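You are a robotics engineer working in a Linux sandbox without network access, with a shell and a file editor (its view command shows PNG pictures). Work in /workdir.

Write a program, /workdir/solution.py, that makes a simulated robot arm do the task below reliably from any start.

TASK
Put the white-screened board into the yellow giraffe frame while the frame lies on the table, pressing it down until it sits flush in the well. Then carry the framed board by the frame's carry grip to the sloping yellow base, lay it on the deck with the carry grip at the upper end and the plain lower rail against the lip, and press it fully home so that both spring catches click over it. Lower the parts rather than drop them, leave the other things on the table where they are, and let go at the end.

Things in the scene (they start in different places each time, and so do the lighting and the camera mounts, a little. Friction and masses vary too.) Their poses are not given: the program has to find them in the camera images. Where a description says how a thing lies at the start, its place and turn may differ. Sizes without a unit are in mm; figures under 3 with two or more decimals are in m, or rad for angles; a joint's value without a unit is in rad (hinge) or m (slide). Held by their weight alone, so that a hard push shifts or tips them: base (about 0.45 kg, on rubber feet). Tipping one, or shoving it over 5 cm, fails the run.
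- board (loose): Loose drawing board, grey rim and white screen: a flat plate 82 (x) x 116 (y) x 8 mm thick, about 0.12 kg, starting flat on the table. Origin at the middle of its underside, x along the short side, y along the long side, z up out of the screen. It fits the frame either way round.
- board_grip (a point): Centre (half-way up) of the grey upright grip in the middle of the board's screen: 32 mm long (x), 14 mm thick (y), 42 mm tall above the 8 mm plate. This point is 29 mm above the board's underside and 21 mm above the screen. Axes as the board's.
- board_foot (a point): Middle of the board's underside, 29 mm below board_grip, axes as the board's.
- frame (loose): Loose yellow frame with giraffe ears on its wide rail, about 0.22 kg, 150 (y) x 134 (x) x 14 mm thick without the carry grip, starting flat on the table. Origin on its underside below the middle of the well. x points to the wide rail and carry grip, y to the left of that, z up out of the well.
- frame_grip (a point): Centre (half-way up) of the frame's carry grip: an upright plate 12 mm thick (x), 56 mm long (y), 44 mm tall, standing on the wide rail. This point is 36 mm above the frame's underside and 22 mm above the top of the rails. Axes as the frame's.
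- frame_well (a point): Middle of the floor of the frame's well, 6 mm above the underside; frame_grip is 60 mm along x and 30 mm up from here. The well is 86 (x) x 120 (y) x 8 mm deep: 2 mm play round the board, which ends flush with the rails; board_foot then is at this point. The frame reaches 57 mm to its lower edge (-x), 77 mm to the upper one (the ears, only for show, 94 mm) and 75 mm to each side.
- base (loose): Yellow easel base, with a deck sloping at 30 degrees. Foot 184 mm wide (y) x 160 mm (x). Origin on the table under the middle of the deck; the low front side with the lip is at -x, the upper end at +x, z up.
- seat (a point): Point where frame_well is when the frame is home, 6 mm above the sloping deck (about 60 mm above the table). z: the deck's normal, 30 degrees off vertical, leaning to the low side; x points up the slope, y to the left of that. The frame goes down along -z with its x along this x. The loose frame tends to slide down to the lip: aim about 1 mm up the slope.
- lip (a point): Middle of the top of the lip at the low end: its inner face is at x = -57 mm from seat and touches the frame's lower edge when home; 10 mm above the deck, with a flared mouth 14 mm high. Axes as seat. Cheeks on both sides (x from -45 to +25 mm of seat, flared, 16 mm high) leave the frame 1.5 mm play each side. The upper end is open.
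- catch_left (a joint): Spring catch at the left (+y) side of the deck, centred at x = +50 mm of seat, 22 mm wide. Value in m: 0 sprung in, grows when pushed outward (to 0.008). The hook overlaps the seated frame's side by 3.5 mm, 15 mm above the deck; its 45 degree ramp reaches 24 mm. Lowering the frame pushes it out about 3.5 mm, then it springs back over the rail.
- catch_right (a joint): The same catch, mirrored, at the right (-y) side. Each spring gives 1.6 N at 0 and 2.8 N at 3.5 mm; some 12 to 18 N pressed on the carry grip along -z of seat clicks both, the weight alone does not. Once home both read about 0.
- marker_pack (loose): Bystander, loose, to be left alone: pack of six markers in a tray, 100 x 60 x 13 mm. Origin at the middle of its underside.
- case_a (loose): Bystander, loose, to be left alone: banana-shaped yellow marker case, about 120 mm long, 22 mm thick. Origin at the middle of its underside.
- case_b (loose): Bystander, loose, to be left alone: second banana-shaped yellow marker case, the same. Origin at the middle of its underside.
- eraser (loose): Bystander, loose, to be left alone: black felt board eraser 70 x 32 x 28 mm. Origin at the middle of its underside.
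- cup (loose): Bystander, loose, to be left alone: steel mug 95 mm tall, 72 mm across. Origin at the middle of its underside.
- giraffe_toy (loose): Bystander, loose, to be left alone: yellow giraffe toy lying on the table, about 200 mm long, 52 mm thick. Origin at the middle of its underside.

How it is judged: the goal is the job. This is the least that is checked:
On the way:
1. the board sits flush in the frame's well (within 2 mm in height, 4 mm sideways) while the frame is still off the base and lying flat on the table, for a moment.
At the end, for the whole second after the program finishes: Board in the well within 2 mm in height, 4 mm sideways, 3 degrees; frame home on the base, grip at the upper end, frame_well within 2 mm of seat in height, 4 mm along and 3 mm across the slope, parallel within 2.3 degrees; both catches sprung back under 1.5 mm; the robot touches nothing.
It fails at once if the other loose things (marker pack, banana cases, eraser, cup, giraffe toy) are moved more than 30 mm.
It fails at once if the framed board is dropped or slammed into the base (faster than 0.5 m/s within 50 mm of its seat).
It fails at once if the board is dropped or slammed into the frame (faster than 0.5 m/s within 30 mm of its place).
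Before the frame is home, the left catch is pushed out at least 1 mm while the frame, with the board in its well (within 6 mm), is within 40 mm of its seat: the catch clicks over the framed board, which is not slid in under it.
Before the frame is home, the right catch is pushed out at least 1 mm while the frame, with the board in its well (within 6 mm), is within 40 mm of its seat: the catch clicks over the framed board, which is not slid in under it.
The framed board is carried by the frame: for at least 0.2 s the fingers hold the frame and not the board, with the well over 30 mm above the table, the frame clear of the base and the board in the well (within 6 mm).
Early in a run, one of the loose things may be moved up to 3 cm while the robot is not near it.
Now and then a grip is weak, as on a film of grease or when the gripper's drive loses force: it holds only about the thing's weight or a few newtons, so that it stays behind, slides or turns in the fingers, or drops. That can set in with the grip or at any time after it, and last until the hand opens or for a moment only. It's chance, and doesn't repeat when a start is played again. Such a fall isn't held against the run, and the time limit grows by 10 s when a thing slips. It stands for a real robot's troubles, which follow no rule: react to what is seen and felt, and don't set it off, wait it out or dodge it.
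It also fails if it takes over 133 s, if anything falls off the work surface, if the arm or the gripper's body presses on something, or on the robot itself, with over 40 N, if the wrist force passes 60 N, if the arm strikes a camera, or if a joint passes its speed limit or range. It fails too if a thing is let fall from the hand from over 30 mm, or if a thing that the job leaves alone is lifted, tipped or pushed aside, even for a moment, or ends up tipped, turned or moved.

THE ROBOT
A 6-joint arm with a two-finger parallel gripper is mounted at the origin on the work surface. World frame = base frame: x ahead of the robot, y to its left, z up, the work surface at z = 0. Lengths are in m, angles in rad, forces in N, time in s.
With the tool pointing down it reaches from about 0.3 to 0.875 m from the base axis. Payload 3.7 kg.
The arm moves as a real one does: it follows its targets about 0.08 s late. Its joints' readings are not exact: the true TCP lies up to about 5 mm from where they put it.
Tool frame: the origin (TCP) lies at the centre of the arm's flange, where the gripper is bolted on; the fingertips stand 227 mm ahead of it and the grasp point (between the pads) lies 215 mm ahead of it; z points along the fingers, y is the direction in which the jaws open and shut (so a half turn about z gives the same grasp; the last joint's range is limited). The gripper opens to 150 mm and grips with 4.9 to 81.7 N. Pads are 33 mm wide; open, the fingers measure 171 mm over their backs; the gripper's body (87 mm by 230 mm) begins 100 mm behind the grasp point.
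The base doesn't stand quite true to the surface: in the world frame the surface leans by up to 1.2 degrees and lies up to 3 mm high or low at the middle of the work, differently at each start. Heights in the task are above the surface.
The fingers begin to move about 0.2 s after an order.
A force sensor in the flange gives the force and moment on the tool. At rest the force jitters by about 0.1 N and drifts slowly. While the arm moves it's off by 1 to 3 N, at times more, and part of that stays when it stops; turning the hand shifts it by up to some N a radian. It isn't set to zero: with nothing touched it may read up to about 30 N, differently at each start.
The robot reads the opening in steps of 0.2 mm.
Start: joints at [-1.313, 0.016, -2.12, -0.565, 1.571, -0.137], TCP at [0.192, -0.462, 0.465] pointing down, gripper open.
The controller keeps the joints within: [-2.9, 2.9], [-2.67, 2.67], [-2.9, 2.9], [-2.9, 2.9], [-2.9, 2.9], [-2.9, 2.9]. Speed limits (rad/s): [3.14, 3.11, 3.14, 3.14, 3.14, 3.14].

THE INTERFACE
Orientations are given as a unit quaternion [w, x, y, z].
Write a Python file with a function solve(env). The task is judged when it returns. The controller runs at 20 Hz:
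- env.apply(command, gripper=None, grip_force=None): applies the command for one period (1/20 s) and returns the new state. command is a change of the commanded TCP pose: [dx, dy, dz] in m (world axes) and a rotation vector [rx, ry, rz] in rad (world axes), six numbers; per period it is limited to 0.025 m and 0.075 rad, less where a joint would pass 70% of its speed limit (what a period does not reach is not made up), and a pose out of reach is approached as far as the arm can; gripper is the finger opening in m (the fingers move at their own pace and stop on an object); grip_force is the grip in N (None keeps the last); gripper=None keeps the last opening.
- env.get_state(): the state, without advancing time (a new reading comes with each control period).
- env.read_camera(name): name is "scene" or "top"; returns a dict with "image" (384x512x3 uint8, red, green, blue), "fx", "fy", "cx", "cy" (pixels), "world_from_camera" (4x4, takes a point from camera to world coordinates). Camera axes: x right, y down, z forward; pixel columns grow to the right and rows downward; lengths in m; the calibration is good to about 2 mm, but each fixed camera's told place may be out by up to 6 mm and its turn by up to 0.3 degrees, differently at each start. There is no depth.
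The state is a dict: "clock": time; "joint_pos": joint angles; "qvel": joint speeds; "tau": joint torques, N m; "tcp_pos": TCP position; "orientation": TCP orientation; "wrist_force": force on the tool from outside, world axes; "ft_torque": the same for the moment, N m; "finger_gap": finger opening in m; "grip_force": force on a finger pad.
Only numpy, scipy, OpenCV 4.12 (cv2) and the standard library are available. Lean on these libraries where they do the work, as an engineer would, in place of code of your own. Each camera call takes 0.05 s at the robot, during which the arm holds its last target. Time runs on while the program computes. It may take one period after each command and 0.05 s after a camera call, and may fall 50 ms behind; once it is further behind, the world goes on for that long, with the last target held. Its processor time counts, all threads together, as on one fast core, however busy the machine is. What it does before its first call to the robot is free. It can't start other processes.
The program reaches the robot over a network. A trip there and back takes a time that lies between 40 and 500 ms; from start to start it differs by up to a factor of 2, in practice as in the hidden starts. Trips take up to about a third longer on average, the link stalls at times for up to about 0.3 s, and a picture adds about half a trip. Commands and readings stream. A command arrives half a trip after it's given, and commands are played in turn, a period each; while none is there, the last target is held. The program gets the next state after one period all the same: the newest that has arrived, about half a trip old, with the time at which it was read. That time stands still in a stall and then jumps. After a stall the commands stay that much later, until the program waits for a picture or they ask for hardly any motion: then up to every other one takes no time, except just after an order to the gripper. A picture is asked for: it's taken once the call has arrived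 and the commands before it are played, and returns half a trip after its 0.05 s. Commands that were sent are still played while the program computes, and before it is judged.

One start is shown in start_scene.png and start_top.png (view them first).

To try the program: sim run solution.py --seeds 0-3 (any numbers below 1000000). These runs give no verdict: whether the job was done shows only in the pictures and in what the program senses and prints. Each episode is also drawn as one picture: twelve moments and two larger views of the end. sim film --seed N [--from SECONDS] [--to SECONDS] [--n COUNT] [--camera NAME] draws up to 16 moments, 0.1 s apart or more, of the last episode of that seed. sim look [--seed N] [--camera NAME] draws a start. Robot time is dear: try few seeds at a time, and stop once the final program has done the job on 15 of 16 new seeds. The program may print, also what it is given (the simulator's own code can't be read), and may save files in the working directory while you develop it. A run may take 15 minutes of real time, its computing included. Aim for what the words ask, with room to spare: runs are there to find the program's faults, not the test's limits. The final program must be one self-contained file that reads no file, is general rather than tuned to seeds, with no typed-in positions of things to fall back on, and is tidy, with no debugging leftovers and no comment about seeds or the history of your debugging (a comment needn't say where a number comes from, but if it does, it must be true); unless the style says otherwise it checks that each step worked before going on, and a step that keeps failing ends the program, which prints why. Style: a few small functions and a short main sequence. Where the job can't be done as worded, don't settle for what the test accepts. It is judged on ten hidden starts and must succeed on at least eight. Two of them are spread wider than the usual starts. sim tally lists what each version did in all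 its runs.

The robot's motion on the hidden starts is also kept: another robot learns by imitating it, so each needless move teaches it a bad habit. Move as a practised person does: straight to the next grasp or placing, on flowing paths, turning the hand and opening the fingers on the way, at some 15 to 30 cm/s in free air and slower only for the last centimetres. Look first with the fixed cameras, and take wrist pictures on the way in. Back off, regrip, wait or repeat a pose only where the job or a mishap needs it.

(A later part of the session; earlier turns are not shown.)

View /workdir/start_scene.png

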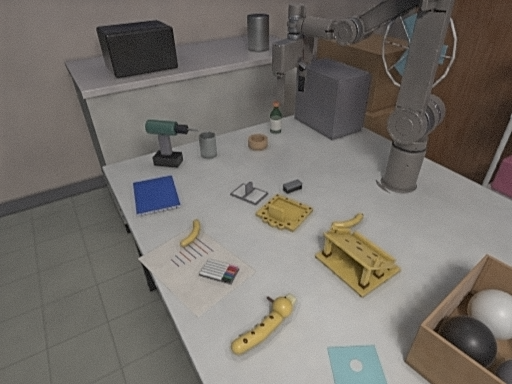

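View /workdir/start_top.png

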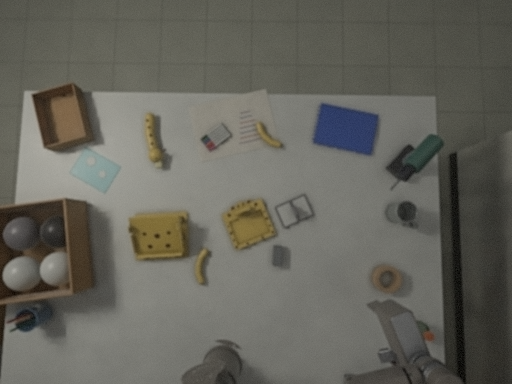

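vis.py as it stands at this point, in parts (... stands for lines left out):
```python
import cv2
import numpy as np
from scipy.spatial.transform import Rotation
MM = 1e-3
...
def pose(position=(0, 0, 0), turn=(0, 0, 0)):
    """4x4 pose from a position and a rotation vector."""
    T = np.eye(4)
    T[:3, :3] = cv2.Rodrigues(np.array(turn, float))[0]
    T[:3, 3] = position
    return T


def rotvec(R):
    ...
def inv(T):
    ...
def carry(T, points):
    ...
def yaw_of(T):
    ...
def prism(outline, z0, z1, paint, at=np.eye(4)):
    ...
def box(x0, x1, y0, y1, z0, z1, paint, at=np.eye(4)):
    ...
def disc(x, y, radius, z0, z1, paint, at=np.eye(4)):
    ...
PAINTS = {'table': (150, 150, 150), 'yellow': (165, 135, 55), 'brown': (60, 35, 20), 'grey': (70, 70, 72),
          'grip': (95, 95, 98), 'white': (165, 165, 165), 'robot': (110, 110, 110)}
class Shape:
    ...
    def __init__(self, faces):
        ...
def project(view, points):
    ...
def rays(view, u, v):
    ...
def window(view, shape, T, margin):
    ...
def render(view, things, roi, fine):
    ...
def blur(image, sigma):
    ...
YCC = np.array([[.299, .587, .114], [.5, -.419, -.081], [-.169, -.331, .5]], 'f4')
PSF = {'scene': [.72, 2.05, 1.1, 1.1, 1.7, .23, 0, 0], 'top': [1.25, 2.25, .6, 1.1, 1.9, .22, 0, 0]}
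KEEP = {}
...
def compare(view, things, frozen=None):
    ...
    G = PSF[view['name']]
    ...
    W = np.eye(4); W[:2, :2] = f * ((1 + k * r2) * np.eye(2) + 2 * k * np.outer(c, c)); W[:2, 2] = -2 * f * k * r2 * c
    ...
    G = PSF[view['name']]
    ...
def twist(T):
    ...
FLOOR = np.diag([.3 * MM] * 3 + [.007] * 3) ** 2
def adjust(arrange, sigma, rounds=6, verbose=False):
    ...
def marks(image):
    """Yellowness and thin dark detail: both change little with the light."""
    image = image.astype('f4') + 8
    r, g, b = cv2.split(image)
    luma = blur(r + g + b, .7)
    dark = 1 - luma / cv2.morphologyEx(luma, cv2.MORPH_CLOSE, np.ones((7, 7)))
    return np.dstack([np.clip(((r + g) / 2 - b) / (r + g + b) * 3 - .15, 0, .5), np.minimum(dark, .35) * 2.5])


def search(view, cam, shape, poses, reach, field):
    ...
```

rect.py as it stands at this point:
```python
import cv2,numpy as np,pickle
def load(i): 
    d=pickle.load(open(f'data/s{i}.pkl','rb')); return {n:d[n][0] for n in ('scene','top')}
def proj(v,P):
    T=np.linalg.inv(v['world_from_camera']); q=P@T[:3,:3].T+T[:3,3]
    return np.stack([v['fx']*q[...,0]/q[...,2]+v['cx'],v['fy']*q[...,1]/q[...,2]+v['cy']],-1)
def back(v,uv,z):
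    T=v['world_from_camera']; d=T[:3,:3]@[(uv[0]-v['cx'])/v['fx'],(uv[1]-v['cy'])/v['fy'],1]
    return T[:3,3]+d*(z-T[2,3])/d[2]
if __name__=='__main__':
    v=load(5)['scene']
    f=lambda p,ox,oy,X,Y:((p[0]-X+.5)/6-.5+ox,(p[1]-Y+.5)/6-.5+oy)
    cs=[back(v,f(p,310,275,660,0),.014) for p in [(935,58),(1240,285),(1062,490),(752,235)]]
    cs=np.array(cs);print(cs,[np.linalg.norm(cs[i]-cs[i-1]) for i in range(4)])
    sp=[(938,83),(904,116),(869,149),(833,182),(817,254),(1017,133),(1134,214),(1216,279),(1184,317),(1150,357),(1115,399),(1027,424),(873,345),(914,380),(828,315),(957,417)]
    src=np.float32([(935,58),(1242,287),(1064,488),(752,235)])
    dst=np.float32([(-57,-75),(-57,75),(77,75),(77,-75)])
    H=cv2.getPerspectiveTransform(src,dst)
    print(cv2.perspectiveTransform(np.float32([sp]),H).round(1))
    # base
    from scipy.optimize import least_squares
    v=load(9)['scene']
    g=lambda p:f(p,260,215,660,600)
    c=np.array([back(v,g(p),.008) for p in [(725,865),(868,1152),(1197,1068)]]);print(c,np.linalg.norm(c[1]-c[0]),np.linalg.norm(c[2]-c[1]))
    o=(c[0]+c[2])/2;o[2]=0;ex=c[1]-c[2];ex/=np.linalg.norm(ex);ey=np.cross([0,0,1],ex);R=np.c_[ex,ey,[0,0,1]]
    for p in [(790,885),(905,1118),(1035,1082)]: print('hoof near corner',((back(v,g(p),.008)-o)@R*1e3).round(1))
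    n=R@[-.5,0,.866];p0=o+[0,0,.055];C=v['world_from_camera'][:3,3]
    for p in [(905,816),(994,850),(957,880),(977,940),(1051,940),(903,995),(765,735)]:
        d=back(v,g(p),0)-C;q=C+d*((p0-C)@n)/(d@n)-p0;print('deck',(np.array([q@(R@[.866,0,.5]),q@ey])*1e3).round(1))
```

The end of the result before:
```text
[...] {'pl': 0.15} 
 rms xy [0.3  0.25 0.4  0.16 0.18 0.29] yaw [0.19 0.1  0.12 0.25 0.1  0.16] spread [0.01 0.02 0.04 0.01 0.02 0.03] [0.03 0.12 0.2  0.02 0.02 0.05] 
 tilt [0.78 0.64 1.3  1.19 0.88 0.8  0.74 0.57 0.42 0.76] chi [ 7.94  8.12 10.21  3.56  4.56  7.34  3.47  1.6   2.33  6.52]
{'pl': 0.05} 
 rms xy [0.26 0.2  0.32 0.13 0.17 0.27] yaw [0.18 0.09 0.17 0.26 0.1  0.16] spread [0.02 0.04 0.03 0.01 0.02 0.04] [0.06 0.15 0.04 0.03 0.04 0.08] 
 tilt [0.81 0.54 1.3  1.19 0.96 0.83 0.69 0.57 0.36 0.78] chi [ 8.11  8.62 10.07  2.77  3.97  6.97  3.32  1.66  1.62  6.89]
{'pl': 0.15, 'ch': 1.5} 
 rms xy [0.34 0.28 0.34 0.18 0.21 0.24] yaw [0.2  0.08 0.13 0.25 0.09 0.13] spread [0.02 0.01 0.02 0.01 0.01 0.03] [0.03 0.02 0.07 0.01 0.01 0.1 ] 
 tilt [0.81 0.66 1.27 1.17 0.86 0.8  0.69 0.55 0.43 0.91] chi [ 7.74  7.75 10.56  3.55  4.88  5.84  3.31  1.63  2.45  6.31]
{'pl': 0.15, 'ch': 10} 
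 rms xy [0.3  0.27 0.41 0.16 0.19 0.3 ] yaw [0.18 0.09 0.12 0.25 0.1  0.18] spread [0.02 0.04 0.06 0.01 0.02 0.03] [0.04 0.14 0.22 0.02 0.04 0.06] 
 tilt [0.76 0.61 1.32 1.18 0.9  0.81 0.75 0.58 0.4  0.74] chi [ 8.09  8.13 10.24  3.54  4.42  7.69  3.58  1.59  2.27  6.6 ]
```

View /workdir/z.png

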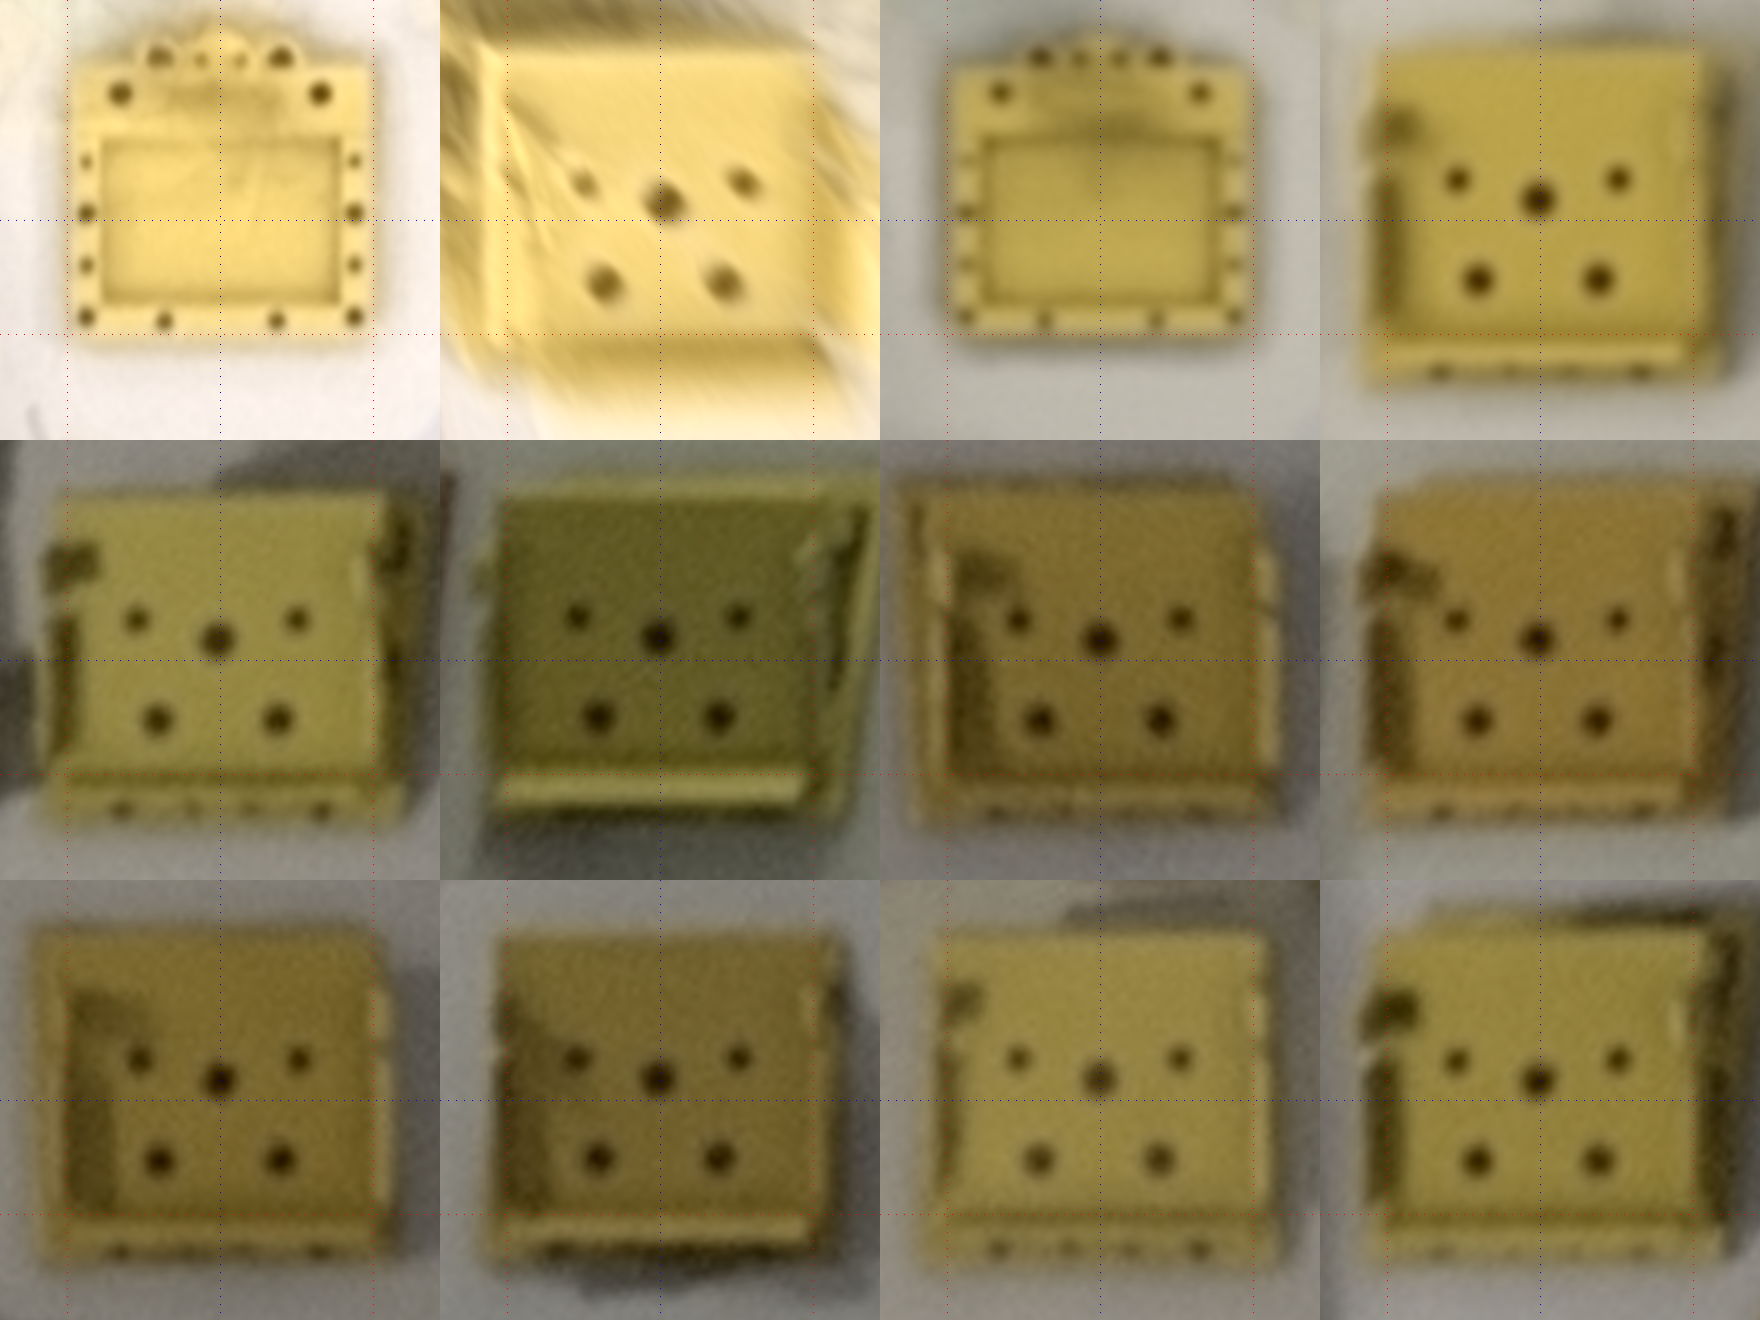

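```bash
cd /workdir; cat > solution.py <<'E'
"""Put the drawing board into the giraffe frame, then click the framed board onto the sloping base.

Poses come from fitting drawings of the parts to the camera pictures. A carried part is measured in
the same picture as its target, so that the errors of camera and arm cancel. Touch ends each placing.
"""
import cv2
import numpy as np
from scipy.linalg import inv
from scipy.ndimage import convolve1d
from scipy.spatial.transform import Rotation

MM = 1e-3
PERIOD = 0.05


class Mishap(Exception):
    """A step did not work; the job goes on from a fresh look."""


# ---------------------------------------------------------------- geometry

def pose(position=(0, 0, 0), turn=(0, 0, 0)):
    """4x4 pose from a position and a rotation vector."""
    T = np.eye(4)
    T[:3, :3] = cv2.Rodrigues(np.array(turn, float))[0]
    T[:3, 3] = position
    return T


def yawed(angle):
    return pose(turn=(0, 0, angle))


def raised(height):
    return pose((0, 0, height))


def nudged(T, x):
    """T shifted by x[:3] and turned about its own origin by x[3:], both in the outer axes."""
    return pose(T[:3, 3] + x[:3], x[3:]) @ pose(-T[:3, 3]) @ T


def twist(T):
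    return np.r_[T[:3, 3], cv2.Rodrigues(T[:3, :3])[0].ravel()]


def transform(T, points):
    return np.asarray(points) @ T[:3, :3].T + T[:3, 3]


def wrap(angle):
    return (angle + np.pi) % (2 * np.pi) - np.pi


# ---------------------------------------------------------------- the parts (sizes in mm)

def prism(outline, z0, z1, paint, at):
    """Faces of an upright prism over a counter-clockwise outline; only its top if it has no height."""
    low, high = (transform(at, np.c_[outline, np.full(len(outline), z)] * MM) for z in (z0, z1))
    sides = [np.array([low[i - 1], low[i], high[i], high[i - 1]]) for i in range(len(outline))]
    return [(face, paint) for face in [high] + (sides + [low[::-1]] if z1 > z0 else [])]


def box(x0, x1, y0, y1, z0, z1, paint='yellow', at=pose()):
    y0, y1 = sorted((y0, y1))
    return prism([(x0, y0), (x1, y0), (x1, y1), (x0, y1)], z0, z1, paint, at)


def disc(x, y, radius, z0, z1, paint='brown', at=pose()):
    angles = np.arange(10) * np.pi / 5
    return prism(np.c_[x + radius * np.cos(angles), y + radius * np.sin(angles)], z0, z1, paint, at)


class Shape:
    """Convex faces. Those of one paint that face the same way share a shade."""

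    def __init__(self, faces):
        most = max(len(face) for face, _ in faces)
        self.corners = np.array([np.vstack([face] + [face[-1:]] * (most - len(face))) for face, _ in faces])
        normals = np.cross(self.corners[:, 1] - self.corners[:, 0], self.corners[:, 2] - self.corners[:, 1])
        self.normals = normals / np.linalg.norm(normals, axis=1, keepdims=True)
        keys = [(paint, *np.round(1.4 * normal)) for (_, paint), normal in zip(faces, self.normals)]
        shades = sorted(set(keys))
        self.shades = [shades.index(key) for key in keys]
        self.paints = [shade[0] for shade in shades]


def board_shape():
    faces = box(-41, 41, -58, 58, 0, 8, 'grey') + box(-16, 16, -7, 7, 8, 50, 'grip')
    for s in (1, -1):
        faces += box(-35.7, 35.7, 5 * s, 52.7 * s, 8.1, 8.1, 'white')
    return Shape(faces)


def frame_shape():
    faces = (box(-57, -43, -75, 75, 0, 14) + box(43, 77, -75, 75, 0, 14) + box(-43, 43, -60, 60, 6, 6)
             + box(54, 66, -28, 28, 14, 58) + disc(71.4, 0, 23, 0, 13, 'yellow'))
    spots = [(-48, 67, 4.7), (-22, 67, 3.7), (4, 67, 4.7), (30, 67, 3.1), (64, 50, 5.6), (-50.2, 28, 4.3), (81, 10, 4)]
    for s in (1, -1):
        faces += box(-43, 43, 60 * s, 75 * s, 0, 14) + disc(78.4, 30 * s, 13, 0, 12.5, 'yellow')
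        faces += disc(80.5, 30 * s, 6.8, 14.3, 14.3)
        for x, y, radius in spots:
            faces += disc(x, y * s, radius, 15, 15)
    return Shape(faces)


def base_shape():
    faces = (box(-70.5, 87, -91.3, 91.3, 0, 12.4) + box(-64, 83.3, -84, 84, -6.3, 0, at=DECK)
             + box(-63, -57.5, -76, 76, 0, 15.5, at=DECK) + disc(10, 0, 9, .5, .5, at=DECK))
    for s in (1, -1):
        faces += box(-45, 26, 77 * s, 83.5 * s, 0, 16, at=DECK) + box(39, 61, 75 * s, 82 * s, 0, 24.5, at=DECK)
        faces += disc(20, 40 * s, 6.2, .5, .5, at=DECK) + disc(-30, 30 * s, 8, .5, .5, at=DECK)
        faces += disc(-64.5, 50 * s, 6.4, 12.7, 12.7) + disc(-64.5, 15 * s, 4.8, 12.7, 12.7)
        for x, top in ((0, 50), (60, 85)):
            faces += box(x - 7, x + 7, 63 * s, 77 * s, 12.4, top)
            faces += box(x - 10.5, x + 10.5, 59.5 * s, 80.5 * s, 12.4, 19, 'brown')
    return Shape(faces)


def hand_shape(gap):
    """Generous outline of the gripper about its grasp point, to blank out what it hides."""
    half = gap / MM / 2
    faces = box(-50, 50, -122, 122, 92, 230, 'robot')
    for s in (1, -1):
        faces += box(-20, 20, half * s, (half + 14) * s, -15, 45, 'robot')
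        faces += box(-22, 22, half * s, (half + 30) * s, 45, 92, 'robot')
    return Shape(faces)


DECK = pose((0, 0, 55.2 * MM), (0, -np.pi / 6, 0))   # the frame's origin when home, on the base
WELL = raised(6 * MM)                                # the board's origin when flush, on the frame
SHAPES = {'base': base_shape(), 'frame': frame_shape(), 'board': board_shape()}
TABLE = Shape(box(150, 950, -650, 650, -.1, -.1, 'table'))
GRIPS = {'board': raised(32 * MM), 'frame': pose((60 * MM, 0, 37 * MM), (0, 0, np.pi / 2))}
THICKNESS = {'board': 14 * MM, 'frame': 12 * MM}
PAINTS = {'table': (150, 150, 150), 'yellow': (165, 135, 55), 'brown': (60, 35, 20),
          'grey': (70, 70, 72), 'grip': (95, 95, 98), 'white': (165, 165, 165)}


# ---------------------------------------------------------------- drawing and comparing

OPTICS = {'scene': (0.72, 1.1), 'top': (1.25, 0.6)}   # blur in pixels, sharpening
LUMA_CHROMA = np.array([[.299, .587, .114], [.5, -.419, -.081], [-.169, -.331, .5]], 'f4')
MODEL_ERROR = np.diag([0.3 * MM] * 3 + [0.007] * 3) ** 2


def blur(image, sigma):
    return cv2.GaussianBlur(image, (0, 0), sigma, borderType=cv2.BORDER_REPLICATE).reshape(image.shape)


def grow(image, size):
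    return cv2.dilate(image, np.ones((size, size)))


def project(view, points):
    return points[..., :2] / points[..., 2:] * (view['fx'], view['fy']) + (view['cx'], view['cy'])


def rays(view, u, v):
    return (u - view['cx']) / view['fx'], (v - view['cy']) / view['fy']


def window(view, shape, T):
    """Pixel bounds (u0, v0, u1, v1) round a shape at pose T in the camera."""
    uv = project(view, transform(T, shape.corners.reshape(-1, 3)))
    size = np.array(view['image'].shape[1::-1])
    return (*np.clip(uv.min(0) - 4, 0, size - 8).astype(int), *np.clip(uv.max(0) + 6, 8, size).astype(int))


def render(view, things, bounds, fine):
    """Draw (shape, pose in the camera) pairs with fine x fine samples to a pixel.

    Returns each shade's share of each pixel, the shades' paints and owners, and 1/depth of each sample.
    """
    u0, v0, u1, v1 = bounds
    w, h = u1 - u0, v1 - v0
    x, y = (g.astype('f4') for g in rays(view, u0 - .5 + (np.arange(w * fine) + .5) / fine,
                                         v0 - .5 + (np.arange(h * fine) + .5) / fine))
    label, near = np.zeros((len(y), len(x)), np.int32), np.zeros((len(y), len(x)), 'f4')
    paints, owners = ['table'], [-1]
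    for owner, (shape, T) in enumerate(things):
        corners, normals = transform(T, shape.corners), shape.normals @ T[:3, :3].T
        offset = np.sum(normals * corners[:, 0], 1)
        p = corners[..., :2] / corners[..., 2:]
        edge = np.roll(p, -1, 1) - p
        slope = edge[..., 0] / np.where(edge[..., 1] == 0, 1, edge[..., 1])
        c0, c1, r0, r1 = (np.searchsorted(g, f(p[..., k], 1)) for k, g in enumerate((x, y)) for f in (np.min, np.max))
        for i in np.flatnonzero((offset < 0) & (c1 > c0) & (r1 > r0)):
            xs, ys, area = x[c0[i]:c1[i]], y[r0[i]:r1[i], None], np.s_[r0[i]:r1[i], c0[i]:c1[i]]
            crossing = (p[i, :, 0] + (ys - p[i, :, 1]) * slope[i]).astype('f4')
            left = crossing[:, edge[i, :, 1] > 0].max(1, keepdims=True)
            right = crossing[:, edge[i, :, 1] < 0].min(1, keepdims=True)
            a, b, c = (normals[i] / offset[i]).astype('f4')
            face = a * xs + (b * ys + c)
            hit = (xs >= left) & (xs < right) & (face > near[area])
            np.copyto(near[area], face, where=hit)
            np.copyto(label[area], len(paints) + shape.shades[i], where=hit)
        paints += shape.paints
        owners += [owner] * len(shape.paints)
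    pixel = (np.arange(len(y)) // fine * w)[:, None] + np.arange(len(x)) // fine
    share = np.bincount((pixel * len(paints) + label).ravel(), minlength=h * w * len(paints)).reshape(h, w, -1)
    seen = share.any((0, 1)) | (np.array(owners) < 0)
    return share[..., seen].astype('f4') / fine ** 2, np.array(paints)[seen], np.array(owners)[seen], near


def colour_in(seen, layers, used, trust):
    """Fit a colour to each layer, and a smooth light, to the picture; shadows and clutter lose weight."""
    steepness = sum(d ** 2 for d in np.gradient(seen, axis=(0, 1)))
    weight, light = used.astype('f4'), np.ones(used.shape + (1,), 'f4')
    for _ in range(3):
        bases = [(layer * light)[used] for layer in layers]
        solvers = [inv((a.T * weight[used]) @ a + 1e-3 * np.eye(a.shape[1], dtype='f4'), check_finite=False)
                   @ (a.T * weight[used]) for a in bases]
        model = np.dstack([layers[c > 0] @ (solvers[c > 0] @ seen[used][:, c]) for c in range(3)])
        luma = model[..., 0]
        light = ((blur(weight * luma * seen[..., 0], 3) + 1) / (blur(weight * luma ** 2, 3) + 1))[..., None]
        error = seen - model * light
        noise = (1.5 * np.median(np.abs(error[used]), 0) + 0.3) * (1, 3, 3)
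        weight = (used * trust / (1 + np.sum(error ** 2 / (noise ** 2 + steepness), 2) / 6)).astype('f4')
    return model, light[used], error[used], weight[used], noise, bases, solvers


def compare(view, things, fine=4):
    """Compare the first of the things with the picture.

    Returns the normal equations for its twist in its own axes, and the share of the contrast it explains.
    """
    shape, T = things[0]
    u0, v0, u1, v1 = bounds = window(view, shape, T)
    share, paints, owners, near = render(view, things, bounds, fine)
    nooks = np.clip((blur(near, 1.8 * fine) - near) / (near ** 2 + 1e-6) / (2.3 * MM), 0, 1)
    layers = np.dstack([share, cv2.resize(nooks, share.shape[1::-1], interpolation=cv2.INTER_AREA)])
    near = grow(near, fine)[fine // 2::fine, fine // 2::fine]
    own = grow(near * (share[..., owners == 0].sum(2) > 0), 5)
    used = (own > 0) & (grow(share[..., paints == 'robot'].sum(2), 3) == 0)
    if used.sum() < 60:
        return np.zeros((6, 6)), np.zeros(6), 0.0
    spots = share[..., (paints == 'brown') & (owners == 0)].sum(2)   # shadows shift outlines, but not spots
    trust = np.where(grow(spots, 3) > 0.1, 1, 0.1) if spots.any() else 1
    softness, sharpening = OPTICS[view['name']]
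    soft = blur(layers, softness)
    seen = view['image'][v0:v1, u0:u1].astype('f4') @ LUMA_CHROMA.T
    model, light, error, weight, noise, bases, solvers = colour_in(
        seen, [soft + sharpening * (soft - blur(soft, 1.1)), blur(layers, 2.1)], used, trust)

    v, u = np.nonzero(used)
    x, y = rays(view, u + u0, v + v0)
    points = transform(inv(T), np.c_[x, y, np.ones(len(x))] / own[used][:, None])
    in_front = own * (grow(near * (share[..., owners > 0].sum(2) > 0.9), 3) <= own)
    shifts = [(T[k, :3] - r[:, None] * T[2, :3]) * (view[f] * in_front[used])[:, None]
              for k, r, f in ((0, x, 'fx'), (1, y, 'fy'))]
    flow_u, flow_v = (np.c_[d, np.cross(points, d)] for d in shifts)
    H, g = np.zeros((6, 6)), np.zeros(6)
    for c in range(3):
        dv, du = (d[used][:, None] * light for d in np.gradient(model[..., c]))
        J = -(du * flow_u + dv * flow_v)
        J = (J - bases[c > 0] @ (solvers[c > 0] @ J)) / noise[c]
        H += (J.T * weight) @ J
        g += (J.T * weight) @ error[:, c] / noise[c]
    return H, g, 1 - error[:, 0].var() / seen[used][:, 0].var()


def adjust(arrange, sigma):
    """Gauss-Newton fit of parameters x ~ N(0, sigma), where arrange(x) lists the (view, things) to compare."""
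    x, prior = np.zeros(len(sigma)), np.diag(np.power(sigma, -2.0))
    for _ in range(10):
        varied = [arrange(x + 1e-4 * e) for e in np.eye(len(x))]
        H, g, matches = prior, -prior @ x, []
        for k, (view, things) in enumerate(arrange(x)):
            back = inv(things[0][1])
            chain = np.array([twist(back @ sights[k][1][0][1]) for sights in varied]).T / 1e-4
            Hk, gk, match = compare(view, things)
            depth_error = np.r_[0.008 * back[:3, 3], 0, 0, 0]
            tempered = chain.T @ inv(np.eye(6) + Hk @ (MODEL_ERROR + np.outer(depth_error, depth_error)))
            H, g = H + tempered @ Hk @ chain, g + tempered @ gk
            matches.append(match)
        step = np.linalg.solve(H, g)
        x = x + step
        if step @ H @ step < 0.15:
            break
    return x, matches


def marks(image):
    """Yellowness and thin dark detail: both change little with the light."""
    r, g, b = cv2.split(image.astype('f4') + 8)
    luma = blur(r + g + b, 0.7)
    dark = 1 - luma / cv2.morphologyEx(luma, cv2.MORPH_CLOSE, np.ones((7, 7)))
    return np.dstack([np.clip(3 * ((r + g) / 2 - b) / (r + g + b) - 0.15, 0, 0.5), 2.5 * np.minimum(dark, 0.35)])


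def search(view, camera, shape, guesses, reach):
    """Slide a drawing of each guess over the picture; returns them shifted level to their best places, best first."""
    found = []
    for T in guesses:
        local = inv(camera) @ T
        u0, v0, u1, v1 = bounds = window(view, shape, local)
        share, paints, _, _ = render(view, [(shape, local)], bounds, 2)
        drawing = marks(blur(share @ np.array([PAINTS[p] for p in paints], 'f4'), OPTICS[view['name']][0]))
        n = int(reach * view['fx'] / local[2, 3])
        left, top = max(u0 - n, 0), max(v0 - n, 0)
        misfit = cv2.matchTemplate(view['marks'][top:v1 + n, left:u1 + n], drawing, cv2.TM_SQDIFF)
        least, _, (du, dv), _ = cv2.minMaxLoc(misfit)
        ray = camera[:3, :3] @ (*rays(view, *(project(view, local[:3, 3]) + (left + du - u0, top + dv - v0))), 1)
        place = camera[:3, 3] + ray * (T[2, 3] - camera[2, 3]) / ray[2]
        found.append((least / (np.sum(drawing ** 2) + 1e-6), pose(place - T[:3, 3]) @ T))
    return [T for _, T in sorted(found, key=lambda f: f[0])]


# ---------------------------------------------------------------- what the robot knows of the scene

LYING = np.array([2 * MM, 2 * MM, 0.05 * MM, 5e-4, 5e-4, 0.03])    # how far a pose may be off, table axes
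HELD = np.array([6 * MM, 6 * MM, 0.5 * MM, 0.008, 0.008, 0.02])
LOOSE = np.array([8 * MM, 8 * MM, 8 * MM, 0.1, 0.1, 0.1])
MATCH = {'board': 0.7, 'frame': 0.5, 'base': 0.6}                   # least match that counts as seen


class World:
    """Poses of the table, the cameras and the parts, and the latest pictures."""

    def __init__(self, env):
        self.env, self.parts, self.views, self.hand = env, {}, [], []
        self.look('scene', 'top')
        self.cameras = {view['name']: view['world_from_camera'] for view in self.views}
        self.table = pose((0.55, 0, 0))
        for name in SHAPES:
            self.parts[name] = self.detect(name)[0]
        self.calibrate()

    def look(self, *cameras):
        self.views = [dict(self.env.read_camera(name), name=name) for name in cameras]
        for view in self.views:
            view['marks'] = marks(view['image'])

    def detect(self, name):
        """Likely poses of a part lying anywhere on the table, from the top picture; blanks its marks there."""
        view, camera, shape = self.views[-1], self.cameras['top'], SHAPES[name]
        span = np.pi if name == 'board' else 2 * np.pi
        rough = search(view, camera, shape, [self.table @ yawed(a) for a in np.arange(0, np.pi, np.pi / 12)], 0.45)[0]
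        guesses = search(view, camera, shape, [rough @ yawed(a) for a in np.arange(0, span, np.pi / 18)], 0.03)
        u0, v0, u1, v1 = bounds = window(view, shape, inv(camera) @ guesses[0])
        view['marks'][v0:v1, u0:u1] *= render(view, [(shape, inv(camera) @ guesses[0])], bounds, 1)[0][..., :1]
        return guesses

    def sights(self, names, parts, cameras, table):
        """For each picture and each named part: that part, then all that is round it, in the camera's axes."""
        sights = []
        for view in self.views:
            back = inv(cameras[view['name']])
            things = {name: (SHAPES[name], back @ T) for name, T in parts.items()}
            rest = [(shape, back @ T) for shape, T in self.hand + [(TABLE, table @ pose((-0.55, 0, 0)))]]
            sights += [(view, [things[n]] + [things[m] for m in things if m != n] + rest) for n in names]
        return sights

    def calibrate(self):
        """Fit the table's height and lean, both cameras' errors and the three parts, all together."""
        def placed(x):
            lean = pose(self.table[:3, 3] + (0, 0, x[0]), (x[1], x[2], 0)) @ inv(self.table)
            parts = {n: lean @ T @ pose((a, b, 0), (0, 0, c))
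                     for (n, T), (a, b, c) in zip(self.parts.items(), x[3:12].reshape(3, 3))}
            cameras = {n: nudged(T, e) for (n, T), e in zip(self.cameras.items(), x[12:].reshape(2, 6))}
            return parts, cameras, lean @ self.table

        sigma = [2 * MM, 0.009, 0.009] + [0.02, 0.02, 0.2] * 3 + ([2.5 * MM] * 3 + [0.002] * 3) * 2
        x, matches = adjust(lambda x: self.sights(SHAPES, *placed(x)), sigma)
        self.parts, self.cameras, self.table = placed(x)
        print('calib', np.round(matches, 2), x[:3])

    def fit(self, name, guess, sigma):
        """Refine a guess of a part's pose in the latest pictures; returns the match and the pose."""
        def placed(x):
            return self.table @ nudged(inv(self.table) @ guess, x)

        x, matches = adjust(lambda x: self.sights([name], {**self.parts, name: placed(x)}, self.cameras, self.table), sigma)
        return np.mean(matches), placed(x)

    def track(self, name, sigma):
        """Update a part's pose, also if it has shifted by some centimetres; returns whether it was seen."""
        view, known = self.views[-1], self.parts[name]
        guesses = [nudged(known, (0, 0, 0, 0, 0, a)) for a in (0, -0.15, 0.15)]
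        shifted = search(view, self.cameras[view['name']], SHAPES[name], guesses, 0.045)[0]
        fits = [self.fit(name, known, sigma)]
        if np.linalg.norm(twist(inv(fits[0][1]) @ shifted) * (1, 1, 1, 0, 0, 0.04)) > 5 * MM:
            fits.append(self.fit(name, shifted, np.maximum(sigma, LOOSE * (1, 1, 0, 0, 0, 1))))
        match, T = max(fits, key=lambda f: f[0])
        print('track', name, np.round([f[0] for f in fits], 2), np.round(twist(inv(known) @ T) * 1e3, 1))
        if match > MATCH[name]:
            self.parts[name] = T
        return match > MATCH[name]

    def ground(self, points):
        """Height that each point must stay above to pass over what stands on the table."""
        x, y, _ = transform(inv(self.parts['base']), points).T
        over_base = (np.abs(x - 0.008) < 0.1) & (np.abs(y) < 0.112)
        height = np.maximum(0.06, over_base * np.minimum(0.088 + x * np.tan(np.pi / 6), 0.108))
        return points[:, 2] - transform(inv(self.table), points)[:, 2] + height


# ---------------------------------------------------------------- the arm

FLANGE = pose((0, 0, 0.215), (np.pi, 0, 0))   # the TCP from the hand: grasp point, z up the fingers, y across the jaws
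SPEED, TURN_RATE = 0.27, 1.25
OPENING = 0.044


def unpack(h):
    """Hand pose from position, lean and turn: six numbers that can be interpolated."""
    return pose(h[:3], (h[3], h[4], 0)) @ yawed(h[5])


def ahead(T):
    """The hand's turn that centres the last joint at this place."""
    return np.arctan2(T[1, 3], T[0, 3]) - 0.13


def pack(T):
    axis = np.cross((0, 0, 1), T[:3, 2])
    lean = axis / np.sinc(np.arccos(min(T[2, 2], 1)) / np.pi)
    level = pose(turn=-lean) @ T
    return np.r_[T[:3, 3], lean[:2], ahead(T) + wrap(np.arctan2(level[1, 0], level[0, 0]) - ahead(T))]


class Arm:
    """Streams hand poses to the robot and keeps track of what the hand holds."""

    def __init__(self, env):
        self.env, self.state = env, env.get_state()
        self.hand = self.sensed()
        self.holding = None

    def sensed(self):
        turn = Rotation.from_quat(np.roll(self.state['orientation'], -1)).as_rotvec()
        return pose(self.state['tcp_pos'], turn) @ inv(FLANGE)

    def step(self, hand=None, **gripper):
        hand = self.hand if hand is None else hand
        old, new = self.hand @ FLANGE, hand @ FLANGE
        turn = Rotation.from_matrix(new[:3, :3] @ old[:3, :3].T).as_rotvec()
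        self.state = self.env.apply(np.r_[new[:3, 3] - old[:3, 3], turn], **gripper)
        self.hand = hand
        if self.holding and self.state['finger_gap'] < THICKNESS[self.holding] / 2:
            raise Mishap(f'the {self.holding} slipped out of the fingers')

    def follow(self, *legs, **gripper):
        """One flowing motion through (pose, speed) waypoints, with the corners rounded."""
        points, times = [pack(self.hand)], [0]
        for T, speed in legs:
            points.append(pack(T))
            d = points[-1] - points[-2]
            times.append(times[-1] + max(np.linalg.norm(d[:3]) / speed, np.linalg.norm(d[3:]) / TURN_RATE, 1e-3))
        clock = np.arange(-3, times[-1] / PERIOD + 5) * PERIOD
        path = np.array([np.interp(clock, times, column) for column in np.transpose(points)]).T
        for h in convolve1d(path, np.hanning(11) / np.hanning(11).sum(), axis=0, mode='nearest'):
            self.step(unpack(h), **gripper)
            gripper = {}

    def grasp(self, name, force):
        self.step(gripper=0.0, grip_force=force)
        for _ in range(60):
            self.step()
            if self.state['grip_force'] > 2 and abs(self.state['finger_gap'] - THICKNESS[name]) < 2.5 * MM:
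                self.holding = name
                return
        raise Mishap(f'the fingers did not close on the grip of the {name}')

    def release(self):
        self.holding = None
        self.step(gripper=OPENING)

    def press(self, direction, force, travel):
        tare, start, depth = self.state['wrist_force'], self.hand, 0
        while -(self.state['wrist_force'] - tare) @ direction < force and depth < travel:
            depth += 0.003 * PERIOD
            self.step(pose(direction * depth) @ start)
        for _ in range(15): self.step()
        print('press', depth, (self.sensed() - start)[:3, 3] @ direction, self.state['wrist_force'] - tare)


def route(arm, world, goal, outline):
    """Waypoints straight to the goal, arched just enough to lift the outline (points, hand axes) over things."""
    path = np.linspace(pack(arm.hand), pack(goal), 17)
    for h in path:
        points = transform(unpack(h), outline)
        h[2] += max(0, np.max(world.ground(points) + 0.012 - points[:, 2]))
    for _ in range(100):
        path[1:-1, 2] = np.maximum(path[1:-1, 2], (path[:-2, 2] + path[2:, 2]) / 2)
    return [(unpack(h), SPEED) for h in path] + [(goal, SPEED)]


def underside(name, in_hand):
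    (x0, y0, _), (x1, y1, _) = (f(SHAPES[name].corners, (0, 1)) for f in (np.min, np.max))
    return transform(in_hand, [(x, y, 0) for x in np.linspace(x0, x1, 5) for y in np.linspace(y0, y1, 5)])


FINGERTIPS = np.array([(x, y, -0.012) for x in (-0.02, 0.02) for y in (-0.035, 0.035)])


def handiest(arm, first, then=None):
    """The half turn (or none) of the hand that needs least turning through one or two poses, within the wrist's range."""
    def cost(half_turn):
        poses = [T @ half_turn for T in (first, then) if T is not None]
        turns = [pack(T)[5] for T in [arm.hand] + poses]
        return np.abs(np.diff(turns)).sum() + 100 * sum(abs(pack(T)[5] - ahead(T)) > 2.6 for T in poses)
    return min(yawed(0), yawed(np.pi), key=cost)


def glance(arm, world):
    """Take a scene picture with the hand at rest."""
    world.look('scene')
    arm.step()
    world.hand = [(hand_shape(arm.state['finger_gap']), arm.hand)]


# ---------------------------------------------------------------- the job

def place_board(arm, world):
    parts = world.parts
    grip = GRIPS['board'] @ handiest(arm, parts['board'] @ GRIPS['board'])
    arm.follow(*route(arm, world, raised(0.06) @ parts['board'] @ grip, FINGERTIPS), gripper=OPENING)
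    glance(arm, world)
    for name in SHAPES:
        world.track(name, LYING)
    arm.follow((parts['board'] @ grip @ raised(0.025), 0.15), (parts['board'] @ grip, 0.08))
    arm.grasp('board', 30)
    place = WELL @ handiest(arm, parts['frame'] @ WELL @ grip)
    arm.follow(*route(arm, world, parts['frame'] @ place @ raised(0.066) @ grip, underside('board', inv(grip))))
    glance(arm, world)
    parts['board'] = arm.hand @ inv(grip)
    world.track('board', HELD)
    world.track('frame', LYING)
    world.track('board', HELD)
    goal = parts['frame'] @ place @ inv(parts['board']) @ arm.hand
    arm.follow((goal @ raised(0.035), 0.12), (goal @ raised(0.011), 0.06))
    for _ in range(10): arm.step()
    arm.press(-goal[:3, 2], 5, 0.02)
    arm.release()
    glance(arm, world)
    parts['board'] = parts['frame'] @ place
    world.track('frame', LYING)
    world.track('board', LOOSE)
    world.track('base', LYING)
    print('in well', np.round(twist(inv(parts['frame'] @ place) @ parts['board']) * 1e3, 1))


def mount_frame(arm, world):
    parts = world.parts
    grip = GRIPS['frame'] @ handiest(arm, parts['frame'] @ GRIPS['frame'], parts['base'] @ DECK @ GRIPS['frame'])
    target = parts['frame'] @ grip
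    arm.follow(*route(arm, world, target @ raised(0.04), FINGERTIPS), (target, 0.08))
    arm.grasp('frame', 40)
    board = inv(parts['frame']) @ parts['board']
    arm.follow(*route(arm, world, parts['base'] @ DECK @ raised(0.05) @ grip, underside('frame', inv(grip))))
    glance(arm, world)
    parts['frame'] = arm.hand @ inv(grip)
    parts['board'] = parts['frame'] @ board
    world.track('board', HELD)
    world.track('frame', HELD)
    world.track('base', LYING)
    world.track('board', HELD)
    world.track('frame', HELD)
    print('in well', np.round(twist(inv(parts['frame']) @ parts['board']) * 1e3, 1))
    board = inv(parts['frame']) @ parts['board']
    goal = parts['base'] @ DECK @ pose((1 * MM, 0, 0)) @ inv(parts['frame']) @ arm.hand
    arm.follow((goal @ raised(0.026), 0.06))
    for _ in range(10): arm.step()
    arm.press(-goal[:3, 2], 16, 0.032)
    arm.release()
    for _ in range(10): arm.step()
    arm.follow((arm.hand @ raised(0.08), 0.2))
    glance(arm, world)
    parts['frame'] = parts['base'] @ DECK
    parts['board'] = parts['frame'] @ board
    world.track('board', HELD)
    world.track('frame', HELD)
    world.track('base', LYING)
    print('home', np.round(twist(inv(parts['base'] @ DECK) @ parts['frame']) * 1e3, 1))


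def solve(env):
    world = World(env)
    arm = Arm(env)
    place_board(arm, world)
    mount_frame(arm, world)
E
cat > rec.py <<'E'

_solve = solve
def solve(env):
    import pickle, time, traceback
    log = {'steps': [], 'pics': [], 'notes': []}
    class Rec:
        def get_state(s): return env.get_state()
        def apply(s, c, **k):
            st = env.apply(c, **k); log['steps'].append((np.array(c), k, st)); return st
        def read_camera(s, n):
            v = env.read_camera(n); log['pics'].append((len(log['steps']), n, v)); return v
    import builtins
    def p(*a):
        builtins.print('%.1f #%d' % (env.get_state()['clock'], len(log['steps'])), *a)
    globals()['print'] = p
    np.set_printoptions(suppress=True, linewidth=200, precision=4)
    if 'instrument' in globals(): instrument(log)
    try: _solve(Rec())
    except Exception: builtins.print(traceback.format_exc())
    f = '/workdir/data/r_%d.pkl' % time.time_ns(); builtins.print('LOG', f)
    pickle.dump(log, open(f, 'wb'))
E
cat > go.sh <<'E'
#!/bin/bash
cd /workdir; cat solution.py rec.py > dev.py; [ -f inst.py ] && cat inst.py >> dev.py
sim run dev.py --seeds $1 > last.log 2>&1
awk '/^seed/{s=$2; sub(":","",s)} /LOG/{system("mv "$2" /workdir/data/run"s".pkl")}' last.log; grep -v LOG last.log
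E
chmod +x go.sh
cat > t6.py <<'E'
import solution as S,pickle,time,numpy as np
class E:
    def __init__(s,i): s.d=pickle.load(open(f'data/s{i}.pkl','rb'))
    def read_camera(s,n): return s.d[n][0]
for i in range(10):
    t=time.process_time();w=S.World(E(i));t1=time.process_time();w.look('scene')
    for n in S.SHAPES:w.track(n,S.LYING)
    print(i,round(t1-t,2),round(time.process_time()-t1,2))
E
export OMP_NUM_THREADS=1 OPENBLAS_NUM_THREADS=1; python3 t6.py
```

```text
calib [0.88 0.8  0.95 0.9  0.7  0.92] [0.0028269  0.01367654 0.00497797]
track base [0.88] [-0.1 -0.1  0.   0.  -0.  -1.1]
track frame [0.81] [ 0.   0.1  0.   0.  -0.  -0.4]
track board [0.95] [ 0.  -0.1 -0.  -0.  -0.  -0.7]
0 1.09 0.08
calib [0.67 0.84 0.94 0.85 0.8  0.9 ] [ 0.00042465 -0.00321079  0.01122644]
track base [0.86] [ 0.4  0.1 -0.   0.   0.  -6.1]
track frame [0.83] [-0.  -0.2 -0.   0.  -0.   2.1]
track board [0.94] [ 0.3 -0.3 -0.  -0.   0.  -0.3]
1 1.23 0.1
calib [0.83 0.73 0.92 0.84 0.84 0.94] [-0.00095238  0.02171851  0.0020638 ]
track base [0.83] [ 0.2 -0.1  0.  -0.   0.  -4.9]
track frame [0.74] [ 0.1 -0.3  0.   0.  -0.   0.8]
track board [0.92] [ 0.1 -0.2 -0.   0.   0.  -6.9]
2 0.92 0.07
calib [0.87 0.82 0.95 0.89 0.8  0.93] [-0.00024996  0.00222913 -0.01980978]
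track base [0.87] [ 0.1  0.2 -0.   0.  -0.  -0.3]
track frame [0.81] [ 0.2 -0.5 -0.  -0.   0.   0.7]
track board [0.95] [-0.2  0.5  0.   0.1  0.   3.5]
3 1.03 0.09
calib [0.87 0.85 0.65 0.84 0.72 0.84] [ 0.00012306 -0.01080305  0.01146935]
track base [0.87] [ 0.5 -0.2 -0.  -0.   0.  -4.1]
track frame [0.84] [-0.  -0.2  0.  -0.  -0.   0.3]
track board [0.64 0.64] [-0.1 -0.2 -0.  -0.1 -0.  23.2]
4 1.15 0.12
calib [0.83 0.32 0.92 0.88 0.78 0.94] [0.00068046 0.00121611 0.00942916]
track base [0.84] [-0.5 -0.2  0.   0.1 -0.   2.5]
track frame [0.33 0.81] [-9.6 -1.4 -0.1  0.1 -0.   1.5]
track board [0.92] [ 0.  -0.2 -0.   0.  -0.   5.5]
5 1.09 0.15
calib [0.9  0.77 0.91 0.89 0.82 0.94] [0.0002341  0.00357987 0.01328175]
track base [0.9] [ 0.2 -0.1 -0.  -0.  -0.   1.4]
track frame [0.76] [-0.1 -0.1  0.   0.   0.   0.1]
track board [0.91] [ 0.   0.4  0.   0.1 -0.  -0.7]
6 1.18 0.2
calib [0.86 0.82 0.93 0.9  0.78 0.91] [ 0.00113431  0.0097787  -0.002787  ]
track base [0.86] [ 0.  -0.1  0.   0.  -0.   1.3]
track frame [0.82] [ 0.   0.   0.   0.  -0.  -3.2]
track board [0.93] [-0.   0.1 -0.   0.1  0.  -1.3]
7 1.76 0.09
calib [0.87 0.64 0.93 0.88 0.78 0.9 ] [ 0.00052806 -0.0065314   0.00475811]
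track base [0.88] [ 0.3  0.  -0.  -0.  -0.   2.9]
track frame [0.65] [ 0.1  0.1  0.   0.   0.  -0.1]
track board [0.93] [ 0.2  0.1  0.   0.  -0.  -0.6]
8 0.99 0.08
calib [0.82 0.8  0.95 0.87 0.74 0.94] [ 0.00049511 -0.00527469  0.0143757 ]
track base [0.83] [-0.1  0.  -0.  -0.  -0.   2.5]
track frame [0.8] [-0.1  0.  -0.  -0.   0.   2. ]
track board [0.95] [ 0.3 -0.  -0.  -0.   0.  -4.6]
9 1.03 0.1
```

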